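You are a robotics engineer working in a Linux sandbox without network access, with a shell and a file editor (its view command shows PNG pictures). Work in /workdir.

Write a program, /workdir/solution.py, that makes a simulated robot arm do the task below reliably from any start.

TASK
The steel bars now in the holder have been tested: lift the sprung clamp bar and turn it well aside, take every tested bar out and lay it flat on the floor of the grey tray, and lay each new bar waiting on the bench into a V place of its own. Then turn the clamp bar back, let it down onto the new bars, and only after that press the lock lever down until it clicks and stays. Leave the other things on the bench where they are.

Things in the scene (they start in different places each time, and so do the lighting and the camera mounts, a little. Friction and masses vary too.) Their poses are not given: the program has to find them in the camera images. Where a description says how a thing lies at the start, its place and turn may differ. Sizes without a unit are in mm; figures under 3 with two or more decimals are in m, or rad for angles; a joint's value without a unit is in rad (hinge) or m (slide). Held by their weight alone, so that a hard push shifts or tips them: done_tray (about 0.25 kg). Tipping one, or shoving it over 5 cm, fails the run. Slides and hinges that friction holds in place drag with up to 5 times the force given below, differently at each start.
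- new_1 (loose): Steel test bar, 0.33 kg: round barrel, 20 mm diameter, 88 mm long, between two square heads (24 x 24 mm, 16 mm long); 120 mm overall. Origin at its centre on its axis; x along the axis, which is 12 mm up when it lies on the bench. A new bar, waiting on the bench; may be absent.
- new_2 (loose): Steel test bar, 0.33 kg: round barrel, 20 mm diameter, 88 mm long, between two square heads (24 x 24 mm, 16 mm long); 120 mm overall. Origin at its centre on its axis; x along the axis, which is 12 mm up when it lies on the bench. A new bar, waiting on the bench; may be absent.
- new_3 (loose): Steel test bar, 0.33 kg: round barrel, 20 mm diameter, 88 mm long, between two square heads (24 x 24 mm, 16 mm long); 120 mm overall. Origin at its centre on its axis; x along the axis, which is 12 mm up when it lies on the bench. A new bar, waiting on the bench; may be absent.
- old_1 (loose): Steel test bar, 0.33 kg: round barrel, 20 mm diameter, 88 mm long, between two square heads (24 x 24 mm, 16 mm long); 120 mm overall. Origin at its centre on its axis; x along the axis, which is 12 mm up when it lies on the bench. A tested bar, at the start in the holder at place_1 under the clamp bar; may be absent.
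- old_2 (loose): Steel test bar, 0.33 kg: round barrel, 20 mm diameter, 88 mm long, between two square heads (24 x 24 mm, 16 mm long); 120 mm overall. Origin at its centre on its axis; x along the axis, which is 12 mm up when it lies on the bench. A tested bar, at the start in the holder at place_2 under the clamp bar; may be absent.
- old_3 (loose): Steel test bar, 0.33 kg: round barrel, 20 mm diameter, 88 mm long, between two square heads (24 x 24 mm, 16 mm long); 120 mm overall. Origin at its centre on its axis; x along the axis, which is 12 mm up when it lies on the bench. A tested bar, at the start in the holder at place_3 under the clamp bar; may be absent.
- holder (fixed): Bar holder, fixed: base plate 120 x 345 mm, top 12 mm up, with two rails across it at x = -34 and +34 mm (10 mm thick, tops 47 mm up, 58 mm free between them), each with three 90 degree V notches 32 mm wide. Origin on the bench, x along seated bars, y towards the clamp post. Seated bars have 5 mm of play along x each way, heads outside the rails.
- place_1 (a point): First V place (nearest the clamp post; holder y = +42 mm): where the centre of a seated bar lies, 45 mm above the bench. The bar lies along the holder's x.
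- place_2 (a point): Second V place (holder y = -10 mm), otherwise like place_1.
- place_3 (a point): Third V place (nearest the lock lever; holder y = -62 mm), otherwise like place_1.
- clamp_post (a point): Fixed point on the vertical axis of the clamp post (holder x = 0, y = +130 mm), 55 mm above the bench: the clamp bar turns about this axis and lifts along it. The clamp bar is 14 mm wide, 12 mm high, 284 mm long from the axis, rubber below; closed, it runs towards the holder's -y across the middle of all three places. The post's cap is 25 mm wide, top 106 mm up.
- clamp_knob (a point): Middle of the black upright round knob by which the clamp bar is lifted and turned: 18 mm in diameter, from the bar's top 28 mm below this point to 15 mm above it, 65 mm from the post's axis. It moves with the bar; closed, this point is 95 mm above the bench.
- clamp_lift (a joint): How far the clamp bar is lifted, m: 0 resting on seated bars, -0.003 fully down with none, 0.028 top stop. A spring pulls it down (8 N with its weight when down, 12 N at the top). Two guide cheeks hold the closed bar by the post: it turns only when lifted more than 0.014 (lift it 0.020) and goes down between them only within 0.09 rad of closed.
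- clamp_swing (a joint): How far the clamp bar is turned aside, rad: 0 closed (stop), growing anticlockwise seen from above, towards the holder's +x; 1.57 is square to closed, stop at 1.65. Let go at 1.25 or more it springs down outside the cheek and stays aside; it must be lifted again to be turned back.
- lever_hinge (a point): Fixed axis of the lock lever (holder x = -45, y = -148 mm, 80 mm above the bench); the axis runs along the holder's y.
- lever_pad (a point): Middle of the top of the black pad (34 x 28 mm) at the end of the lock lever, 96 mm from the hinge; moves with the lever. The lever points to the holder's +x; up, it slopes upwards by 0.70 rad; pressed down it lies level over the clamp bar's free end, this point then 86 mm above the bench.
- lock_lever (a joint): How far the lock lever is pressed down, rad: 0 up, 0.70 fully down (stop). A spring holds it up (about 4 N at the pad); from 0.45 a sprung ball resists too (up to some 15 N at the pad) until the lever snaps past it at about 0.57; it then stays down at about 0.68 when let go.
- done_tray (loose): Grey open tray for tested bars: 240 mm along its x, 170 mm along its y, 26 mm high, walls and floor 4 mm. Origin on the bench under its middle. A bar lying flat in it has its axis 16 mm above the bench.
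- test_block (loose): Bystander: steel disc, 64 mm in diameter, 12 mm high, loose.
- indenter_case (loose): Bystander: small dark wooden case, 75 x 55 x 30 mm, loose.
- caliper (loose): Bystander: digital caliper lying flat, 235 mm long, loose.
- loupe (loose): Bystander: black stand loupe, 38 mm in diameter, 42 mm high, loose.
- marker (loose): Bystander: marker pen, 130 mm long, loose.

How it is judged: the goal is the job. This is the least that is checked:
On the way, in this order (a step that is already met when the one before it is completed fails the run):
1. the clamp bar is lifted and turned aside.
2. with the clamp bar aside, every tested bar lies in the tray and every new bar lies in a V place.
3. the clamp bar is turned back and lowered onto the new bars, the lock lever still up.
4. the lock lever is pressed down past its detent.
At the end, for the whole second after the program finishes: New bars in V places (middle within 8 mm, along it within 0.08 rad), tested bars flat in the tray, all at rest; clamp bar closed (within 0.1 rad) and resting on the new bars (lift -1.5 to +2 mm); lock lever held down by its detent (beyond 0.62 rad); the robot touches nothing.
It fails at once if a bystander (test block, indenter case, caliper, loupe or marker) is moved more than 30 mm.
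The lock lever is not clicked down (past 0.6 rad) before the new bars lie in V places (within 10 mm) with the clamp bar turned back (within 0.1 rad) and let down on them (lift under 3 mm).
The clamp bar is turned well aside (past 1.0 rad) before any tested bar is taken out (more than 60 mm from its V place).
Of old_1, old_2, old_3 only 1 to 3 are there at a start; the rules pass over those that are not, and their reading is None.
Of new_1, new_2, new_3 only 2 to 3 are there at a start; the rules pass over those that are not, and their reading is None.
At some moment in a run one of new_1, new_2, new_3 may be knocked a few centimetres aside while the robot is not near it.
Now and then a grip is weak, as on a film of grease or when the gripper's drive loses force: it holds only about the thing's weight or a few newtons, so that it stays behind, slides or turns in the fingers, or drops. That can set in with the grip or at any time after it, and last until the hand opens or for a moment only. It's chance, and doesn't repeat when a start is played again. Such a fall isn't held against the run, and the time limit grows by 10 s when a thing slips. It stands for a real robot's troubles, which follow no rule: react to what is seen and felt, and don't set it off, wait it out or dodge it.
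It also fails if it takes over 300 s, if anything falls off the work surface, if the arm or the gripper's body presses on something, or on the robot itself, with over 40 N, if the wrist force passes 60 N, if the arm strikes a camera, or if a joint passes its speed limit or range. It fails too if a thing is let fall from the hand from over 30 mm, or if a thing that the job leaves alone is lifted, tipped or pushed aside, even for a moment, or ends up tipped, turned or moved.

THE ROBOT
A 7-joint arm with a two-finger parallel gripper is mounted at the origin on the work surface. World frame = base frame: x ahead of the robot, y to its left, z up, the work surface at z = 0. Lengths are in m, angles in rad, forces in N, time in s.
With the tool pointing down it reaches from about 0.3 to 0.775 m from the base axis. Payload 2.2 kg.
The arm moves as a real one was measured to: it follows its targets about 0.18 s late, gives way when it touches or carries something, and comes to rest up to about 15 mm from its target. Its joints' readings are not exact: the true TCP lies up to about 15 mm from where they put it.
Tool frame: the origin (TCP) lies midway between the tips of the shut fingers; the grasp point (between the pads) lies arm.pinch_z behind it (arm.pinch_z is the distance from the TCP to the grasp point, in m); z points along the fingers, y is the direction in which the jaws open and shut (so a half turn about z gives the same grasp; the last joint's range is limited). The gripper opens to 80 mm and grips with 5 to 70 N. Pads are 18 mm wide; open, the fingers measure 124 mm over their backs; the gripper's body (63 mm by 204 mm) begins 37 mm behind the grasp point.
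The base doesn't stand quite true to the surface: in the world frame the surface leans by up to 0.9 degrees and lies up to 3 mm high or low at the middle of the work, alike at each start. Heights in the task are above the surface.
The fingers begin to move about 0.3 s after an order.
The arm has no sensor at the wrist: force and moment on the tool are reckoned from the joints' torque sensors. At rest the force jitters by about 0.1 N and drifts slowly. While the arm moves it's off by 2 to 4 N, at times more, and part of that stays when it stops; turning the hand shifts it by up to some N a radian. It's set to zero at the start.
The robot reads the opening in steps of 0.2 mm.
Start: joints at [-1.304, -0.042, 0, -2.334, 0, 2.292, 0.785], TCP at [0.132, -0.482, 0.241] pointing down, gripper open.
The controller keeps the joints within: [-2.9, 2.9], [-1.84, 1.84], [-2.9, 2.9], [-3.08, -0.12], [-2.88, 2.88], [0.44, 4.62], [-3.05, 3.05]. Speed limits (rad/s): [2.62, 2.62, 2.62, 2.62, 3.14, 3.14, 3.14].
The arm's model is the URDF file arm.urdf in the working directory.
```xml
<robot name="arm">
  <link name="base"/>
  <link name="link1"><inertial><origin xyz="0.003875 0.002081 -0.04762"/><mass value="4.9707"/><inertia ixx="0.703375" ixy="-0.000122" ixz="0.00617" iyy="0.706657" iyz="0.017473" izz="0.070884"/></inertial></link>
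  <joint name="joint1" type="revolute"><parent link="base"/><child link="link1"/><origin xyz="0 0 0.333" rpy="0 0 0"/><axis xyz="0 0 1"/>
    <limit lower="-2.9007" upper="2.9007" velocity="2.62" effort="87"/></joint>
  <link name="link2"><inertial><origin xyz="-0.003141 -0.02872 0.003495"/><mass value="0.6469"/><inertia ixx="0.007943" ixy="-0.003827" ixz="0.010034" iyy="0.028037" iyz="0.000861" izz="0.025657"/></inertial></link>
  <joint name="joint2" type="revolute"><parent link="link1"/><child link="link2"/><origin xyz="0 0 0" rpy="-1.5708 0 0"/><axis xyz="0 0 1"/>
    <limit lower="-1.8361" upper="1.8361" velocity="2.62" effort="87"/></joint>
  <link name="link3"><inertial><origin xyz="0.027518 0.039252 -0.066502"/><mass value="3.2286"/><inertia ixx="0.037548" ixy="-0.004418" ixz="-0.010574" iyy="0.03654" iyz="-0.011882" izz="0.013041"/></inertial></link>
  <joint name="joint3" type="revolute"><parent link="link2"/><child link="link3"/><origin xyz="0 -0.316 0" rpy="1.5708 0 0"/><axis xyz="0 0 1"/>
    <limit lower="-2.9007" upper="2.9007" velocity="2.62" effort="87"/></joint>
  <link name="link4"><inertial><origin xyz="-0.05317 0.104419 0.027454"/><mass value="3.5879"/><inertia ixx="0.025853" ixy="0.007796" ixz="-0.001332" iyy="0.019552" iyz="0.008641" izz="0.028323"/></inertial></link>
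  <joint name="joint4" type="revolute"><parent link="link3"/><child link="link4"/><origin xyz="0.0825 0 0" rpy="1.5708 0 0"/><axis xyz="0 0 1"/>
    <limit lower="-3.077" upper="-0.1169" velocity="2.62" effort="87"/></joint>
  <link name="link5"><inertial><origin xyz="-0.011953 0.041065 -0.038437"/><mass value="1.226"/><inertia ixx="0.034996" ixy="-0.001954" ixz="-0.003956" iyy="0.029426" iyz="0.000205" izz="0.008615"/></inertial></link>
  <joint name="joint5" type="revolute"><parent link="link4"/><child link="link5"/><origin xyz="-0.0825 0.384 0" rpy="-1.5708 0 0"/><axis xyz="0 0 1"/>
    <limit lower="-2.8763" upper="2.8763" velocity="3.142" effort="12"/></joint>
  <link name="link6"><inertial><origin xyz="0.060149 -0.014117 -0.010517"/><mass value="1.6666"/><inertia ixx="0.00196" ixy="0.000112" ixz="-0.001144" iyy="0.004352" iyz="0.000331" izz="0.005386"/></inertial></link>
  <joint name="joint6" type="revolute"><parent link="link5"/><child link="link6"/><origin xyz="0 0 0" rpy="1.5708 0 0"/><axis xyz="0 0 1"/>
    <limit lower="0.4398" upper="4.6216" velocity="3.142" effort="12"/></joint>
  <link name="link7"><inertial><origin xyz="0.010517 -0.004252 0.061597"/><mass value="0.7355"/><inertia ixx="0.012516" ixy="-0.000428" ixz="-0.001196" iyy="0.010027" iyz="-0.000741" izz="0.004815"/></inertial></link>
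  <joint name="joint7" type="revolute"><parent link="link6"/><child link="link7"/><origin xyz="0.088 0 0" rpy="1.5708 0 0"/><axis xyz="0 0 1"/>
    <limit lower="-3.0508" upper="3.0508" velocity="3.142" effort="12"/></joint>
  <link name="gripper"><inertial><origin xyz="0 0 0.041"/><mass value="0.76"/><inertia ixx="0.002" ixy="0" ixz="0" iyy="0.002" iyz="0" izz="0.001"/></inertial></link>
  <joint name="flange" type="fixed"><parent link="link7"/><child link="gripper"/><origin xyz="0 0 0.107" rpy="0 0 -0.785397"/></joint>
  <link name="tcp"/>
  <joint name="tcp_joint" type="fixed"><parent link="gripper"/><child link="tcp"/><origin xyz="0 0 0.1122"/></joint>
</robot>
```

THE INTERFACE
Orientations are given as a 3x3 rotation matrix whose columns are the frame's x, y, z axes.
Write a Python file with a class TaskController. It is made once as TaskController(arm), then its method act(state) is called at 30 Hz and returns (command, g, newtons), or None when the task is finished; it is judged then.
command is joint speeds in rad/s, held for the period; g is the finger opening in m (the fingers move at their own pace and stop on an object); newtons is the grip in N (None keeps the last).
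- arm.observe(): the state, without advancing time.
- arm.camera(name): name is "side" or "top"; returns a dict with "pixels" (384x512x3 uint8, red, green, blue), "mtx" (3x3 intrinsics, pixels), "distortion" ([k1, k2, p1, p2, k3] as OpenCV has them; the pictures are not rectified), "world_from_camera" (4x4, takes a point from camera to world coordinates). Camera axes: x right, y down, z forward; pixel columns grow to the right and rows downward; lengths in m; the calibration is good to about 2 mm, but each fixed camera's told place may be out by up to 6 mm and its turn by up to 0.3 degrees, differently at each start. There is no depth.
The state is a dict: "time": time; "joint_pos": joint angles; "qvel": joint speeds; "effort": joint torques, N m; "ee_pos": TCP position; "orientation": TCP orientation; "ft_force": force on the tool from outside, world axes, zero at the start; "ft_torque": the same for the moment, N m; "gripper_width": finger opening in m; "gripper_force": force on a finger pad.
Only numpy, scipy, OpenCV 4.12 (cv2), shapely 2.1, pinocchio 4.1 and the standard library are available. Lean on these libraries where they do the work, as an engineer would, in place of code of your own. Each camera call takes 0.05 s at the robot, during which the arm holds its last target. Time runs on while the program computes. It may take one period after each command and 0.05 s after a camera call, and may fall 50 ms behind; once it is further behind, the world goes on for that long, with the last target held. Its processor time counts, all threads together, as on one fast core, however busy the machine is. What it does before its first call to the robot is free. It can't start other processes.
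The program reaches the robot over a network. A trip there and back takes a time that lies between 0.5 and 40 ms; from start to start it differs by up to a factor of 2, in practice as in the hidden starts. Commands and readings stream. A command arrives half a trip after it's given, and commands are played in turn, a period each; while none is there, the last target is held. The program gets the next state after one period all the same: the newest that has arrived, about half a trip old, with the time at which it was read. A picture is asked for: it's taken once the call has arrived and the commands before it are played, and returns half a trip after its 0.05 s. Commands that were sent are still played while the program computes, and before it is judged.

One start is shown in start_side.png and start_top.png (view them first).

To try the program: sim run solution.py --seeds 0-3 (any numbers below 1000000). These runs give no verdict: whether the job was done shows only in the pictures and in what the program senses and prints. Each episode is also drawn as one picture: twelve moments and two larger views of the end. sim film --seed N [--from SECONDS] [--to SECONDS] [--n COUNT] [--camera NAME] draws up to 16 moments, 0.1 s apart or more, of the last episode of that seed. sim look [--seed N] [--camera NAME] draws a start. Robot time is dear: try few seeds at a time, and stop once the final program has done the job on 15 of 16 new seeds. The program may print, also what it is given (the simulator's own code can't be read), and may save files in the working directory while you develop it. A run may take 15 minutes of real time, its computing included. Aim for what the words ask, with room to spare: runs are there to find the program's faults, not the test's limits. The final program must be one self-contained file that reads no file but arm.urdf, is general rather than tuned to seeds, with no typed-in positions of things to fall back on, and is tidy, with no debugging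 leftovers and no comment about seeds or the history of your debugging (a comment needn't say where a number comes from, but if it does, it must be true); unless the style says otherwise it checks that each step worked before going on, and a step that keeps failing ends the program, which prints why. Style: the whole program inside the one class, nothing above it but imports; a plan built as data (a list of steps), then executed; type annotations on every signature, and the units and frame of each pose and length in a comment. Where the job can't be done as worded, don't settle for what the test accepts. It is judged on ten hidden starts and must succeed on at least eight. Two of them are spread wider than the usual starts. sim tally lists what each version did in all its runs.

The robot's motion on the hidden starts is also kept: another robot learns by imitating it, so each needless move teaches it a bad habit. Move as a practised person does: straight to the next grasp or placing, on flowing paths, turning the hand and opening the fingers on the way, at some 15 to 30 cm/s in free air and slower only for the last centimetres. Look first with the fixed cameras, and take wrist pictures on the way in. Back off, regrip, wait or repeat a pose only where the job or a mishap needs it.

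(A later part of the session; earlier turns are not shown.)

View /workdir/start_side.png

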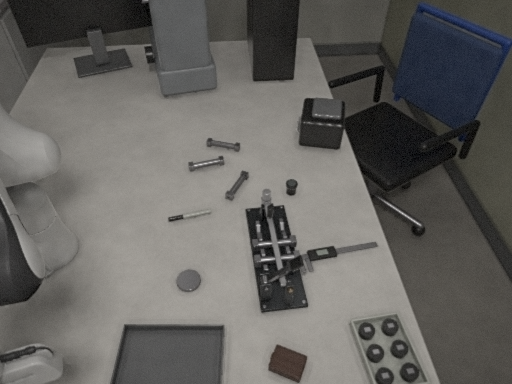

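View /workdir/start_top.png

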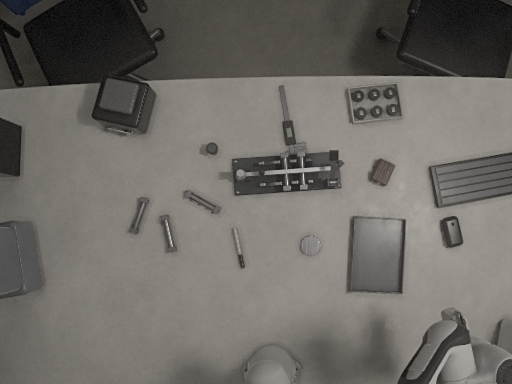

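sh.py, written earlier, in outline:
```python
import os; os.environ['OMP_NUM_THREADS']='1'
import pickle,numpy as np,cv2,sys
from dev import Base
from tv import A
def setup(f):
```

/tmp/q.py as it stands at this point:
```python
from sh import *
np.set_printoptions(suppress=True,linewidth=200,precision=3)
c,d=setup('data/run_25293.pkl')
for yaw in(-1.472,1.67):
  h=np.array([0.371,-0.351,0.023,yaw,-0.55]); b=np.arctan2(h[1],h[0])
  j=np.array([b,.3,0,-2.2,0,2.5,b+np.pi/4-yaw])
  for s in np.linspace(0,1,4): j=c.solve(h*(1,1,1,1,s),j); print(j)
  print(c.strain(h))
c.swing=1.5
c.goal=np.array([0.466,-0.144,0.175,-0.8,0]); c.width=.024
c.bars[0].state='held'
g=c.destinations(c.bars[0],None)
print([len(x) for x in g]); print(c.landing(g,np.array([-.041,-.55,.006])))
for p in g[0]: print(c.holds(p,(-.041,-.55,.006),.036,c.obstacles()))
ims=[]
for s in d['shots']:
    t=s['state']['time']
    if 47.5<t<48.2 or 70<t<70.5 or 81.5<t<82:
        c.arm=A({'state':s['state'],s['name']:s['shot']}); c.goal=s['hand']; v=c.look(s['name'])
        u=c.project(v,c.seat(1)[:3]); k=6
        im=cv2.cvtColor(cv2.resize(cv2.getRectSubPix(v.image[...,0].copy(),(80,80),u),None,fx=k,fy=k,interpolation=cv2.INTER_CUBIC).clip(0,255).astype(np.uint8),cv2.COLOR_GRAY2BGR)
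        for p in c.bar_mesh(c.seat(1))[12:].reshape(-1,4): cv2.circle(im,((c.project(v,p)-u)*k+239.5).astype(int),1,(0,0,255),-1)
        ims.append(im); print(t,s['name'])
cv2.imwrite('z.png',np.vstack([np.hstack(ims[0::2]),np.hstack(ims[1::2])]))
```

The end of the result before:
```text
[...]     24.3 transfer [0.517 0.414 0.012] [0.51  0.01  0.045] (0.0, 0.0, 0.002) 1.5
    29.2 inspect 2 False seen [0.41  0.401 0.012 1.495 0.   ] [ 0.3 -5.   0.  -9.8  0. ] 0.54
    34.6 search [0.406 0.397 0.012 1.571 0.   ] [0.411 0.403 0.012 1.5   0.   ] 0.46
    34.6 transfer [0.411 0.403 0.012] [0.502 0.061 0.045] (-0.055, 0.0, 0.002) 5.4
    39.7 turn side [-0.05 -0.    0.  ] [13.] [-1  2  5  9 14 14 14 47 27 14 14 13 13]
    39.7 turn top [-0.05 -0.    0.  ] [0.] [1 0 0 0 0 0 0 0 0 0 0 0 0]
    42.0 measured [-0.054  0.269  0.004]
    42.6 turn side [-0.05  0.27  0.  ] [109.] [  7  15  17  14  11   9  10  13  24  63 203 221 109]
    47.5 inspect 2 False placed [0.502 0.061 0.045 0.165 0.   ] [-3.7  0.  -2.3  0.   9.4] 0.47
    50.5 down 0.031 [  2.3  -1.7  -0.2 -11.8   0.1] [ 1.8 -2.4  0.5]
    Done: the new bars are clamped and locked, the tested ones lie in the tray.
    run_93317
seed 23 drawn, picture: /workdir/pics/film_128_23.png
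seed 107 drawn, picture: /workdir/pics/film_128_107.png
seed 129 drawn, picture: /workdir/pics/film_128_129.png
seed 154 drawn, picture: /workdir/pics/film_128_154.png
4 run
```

```bash
cd /workdir && cp data/run_93317.pkl data/r154.pkl; cat > q.py <<'E'
from sh import *
np.set_printoptions(suppress=True,linewidth=200,precision=3)
c,d=setup('data/r154.pkl'); print(c.light,[b.shadow for b in c.bars], c.apply(c.alignment['side'],c.holder[:3,3])-c.holder[:3,3])
B=[b for b in c.bars if not b.tested]; P=[b.pose.copy() for b in B]
def crop(v,pose,k=8,n=56):
    u=c.project(v,pose[:3])
    im=cv2.cvtColor(cv2.resize(cv2.getRectSubPix(v.image[...,0].copy(),(n,n),u),None,fx=k,fy=k,interpolation=cv2.INTER_CUBIC).clip(0,255).astype(np.uint8),cv2.COLOR_GRAY2BGR)
    for p in c.bar_mesh(pose)[12:].reshape(-1,4): cv2.circle(im,((c.project(v,p)-u)*k+n*k/2-.5).astype(int),1,(0,0,255),-1)
    return im
V=[view(c,d['shots'][i]) for i in(0,2)]
row=[crop(v,p) for p in P for v in V]
for b,p in zip(B,P):
  for vs in ([V[0]],[V[1]],V):
    b.pose=p; s,r=c.fit_bar(vs,b,[c.light]); print(len(vs),vs[0].name,(s.pose-p)*1e3,round(r,2),s.shadow)
row2=[]
for s in d['shots']:
    if 39.5<s['state']['time']<43 and s['name']=='side':
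        v=view(c,s); row2.append(crop(v,c.held_pose(v.hand,np.array([-.054,0,.002])),4,112)); print(s['state']['time'],v.hand)
row2+=[row[0]*0]*(4-len(row2))
cv2.imwrite('z.png',np.vstack([np.hstack(row),np.hstack(row2[:4])]))
for l in d['log'][::6]:
    if 43<l['time']<45.5: print('%.1f'%l['time'],l['hand'].round(3),l['goal'].round(3), l['ft_force'].round(), round(l['gripper_width']*1e3,1))
E
python q.py
```

View /workdir/z.png

```text
[-0.351 -0.468] [array([0., 0.]), array([0., 0.]), array([-0.285, -0.347]), array([-0.388, -0.203])] [-0.012  0.013  0.   ]
1 top [-0.004  0.059  0.     0.613  0.   ] 0.55 [-0.351 -0.466]
1 side [-1.558 -7.646  0.     0.535  0.   ] 0.64 [-0.295 -0.418]
2 top [0.018 0.252 0.    2.857 0.   ] 0.57 [-0.349 -0.462]
1 top [-0.072 -1.763  0.     1.714  0.   ] 0.42 [-0.489 -0.43 ]
1 side [ 0.503 -1.969  0.    -9.203  0.   ] 0.6 [-0.373 -0.446]
2 top [-0.022 -1.785  0.     1.019  0.   ] 0.56 [-0.528 -0.435]
39.6667 [0.421 0.247 0.133 1.049 0.001]
41.925 [ 0.426  0.2    0.241 -0.6   -0.   ]
42.625 [ 0.436  0.169  0.222 -0.411  0.064]
43.1 [ 0.453  0.099  0.165 -0.036  0.192] [0.45  0.053 0.093 0.162 0.268] [ 2.  1. -2.] 23.5
43.3 [0.455 0.065 0.123 0.101 0.247] [0.448 0.052 0.069 0.165 0.269] [ 2. -1. -2.] 23.5
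43.5 [0.451 0.054 0.08  0.157 0.266] [0.448 0.052 0.054 0.165 0.269] [ 1. -4.  2.] 23.5
43.7 [0.455 0.052 0.068 0.157 0.245] [0.448 0.052 0.046 0.165 0.269] [ 5.  1. -2.] 23.5
43.9 [0.455 0.051 0.062 0.156 0.244] [0.448 0.052 0.052 0.165 0.269] [0. 0. 8.] 23.5
44.1 [0.455 0.051 0.061 0.156 0.244] [0.448 0.052 0.052 0.165 0.269] [ 0. -0.  9.] 23.5
44.3 [0.452 0.052 0.057 0.158 0.254] [0.448 0.052 0.049 0.165 0.269] [ 6.  0. -1.] 23.9
44.5 [0.45  0.052 0.049 0.159 0.268] [0.448 0.052 0.049 0.165 0.269] [ 3. -0.  0.] 23.9
44.7 [0.45  0.052 0.049 0.159 0.268] [0.448 0.052 0.049 0.165 0.269] [ 1. -1.  1.] 23.9
44.9 [0.45  0.052 0.049 0.159 0.268] [0.448 0.052 0.049 0.165 0.269] [ 1. -1.  1.] 23.9
45.1 [0.45  0.052 0.049 0.159 0.268] [0.45  0.052 0.049 0.159 0.268] [ 1. -1.  1.] 23.9
45.3 [0.45  0.052 0.049 0.159 0.268] [0.45  0.052 0.049 0.159 0.268] [ 1. -1.  1.] 23.9
```

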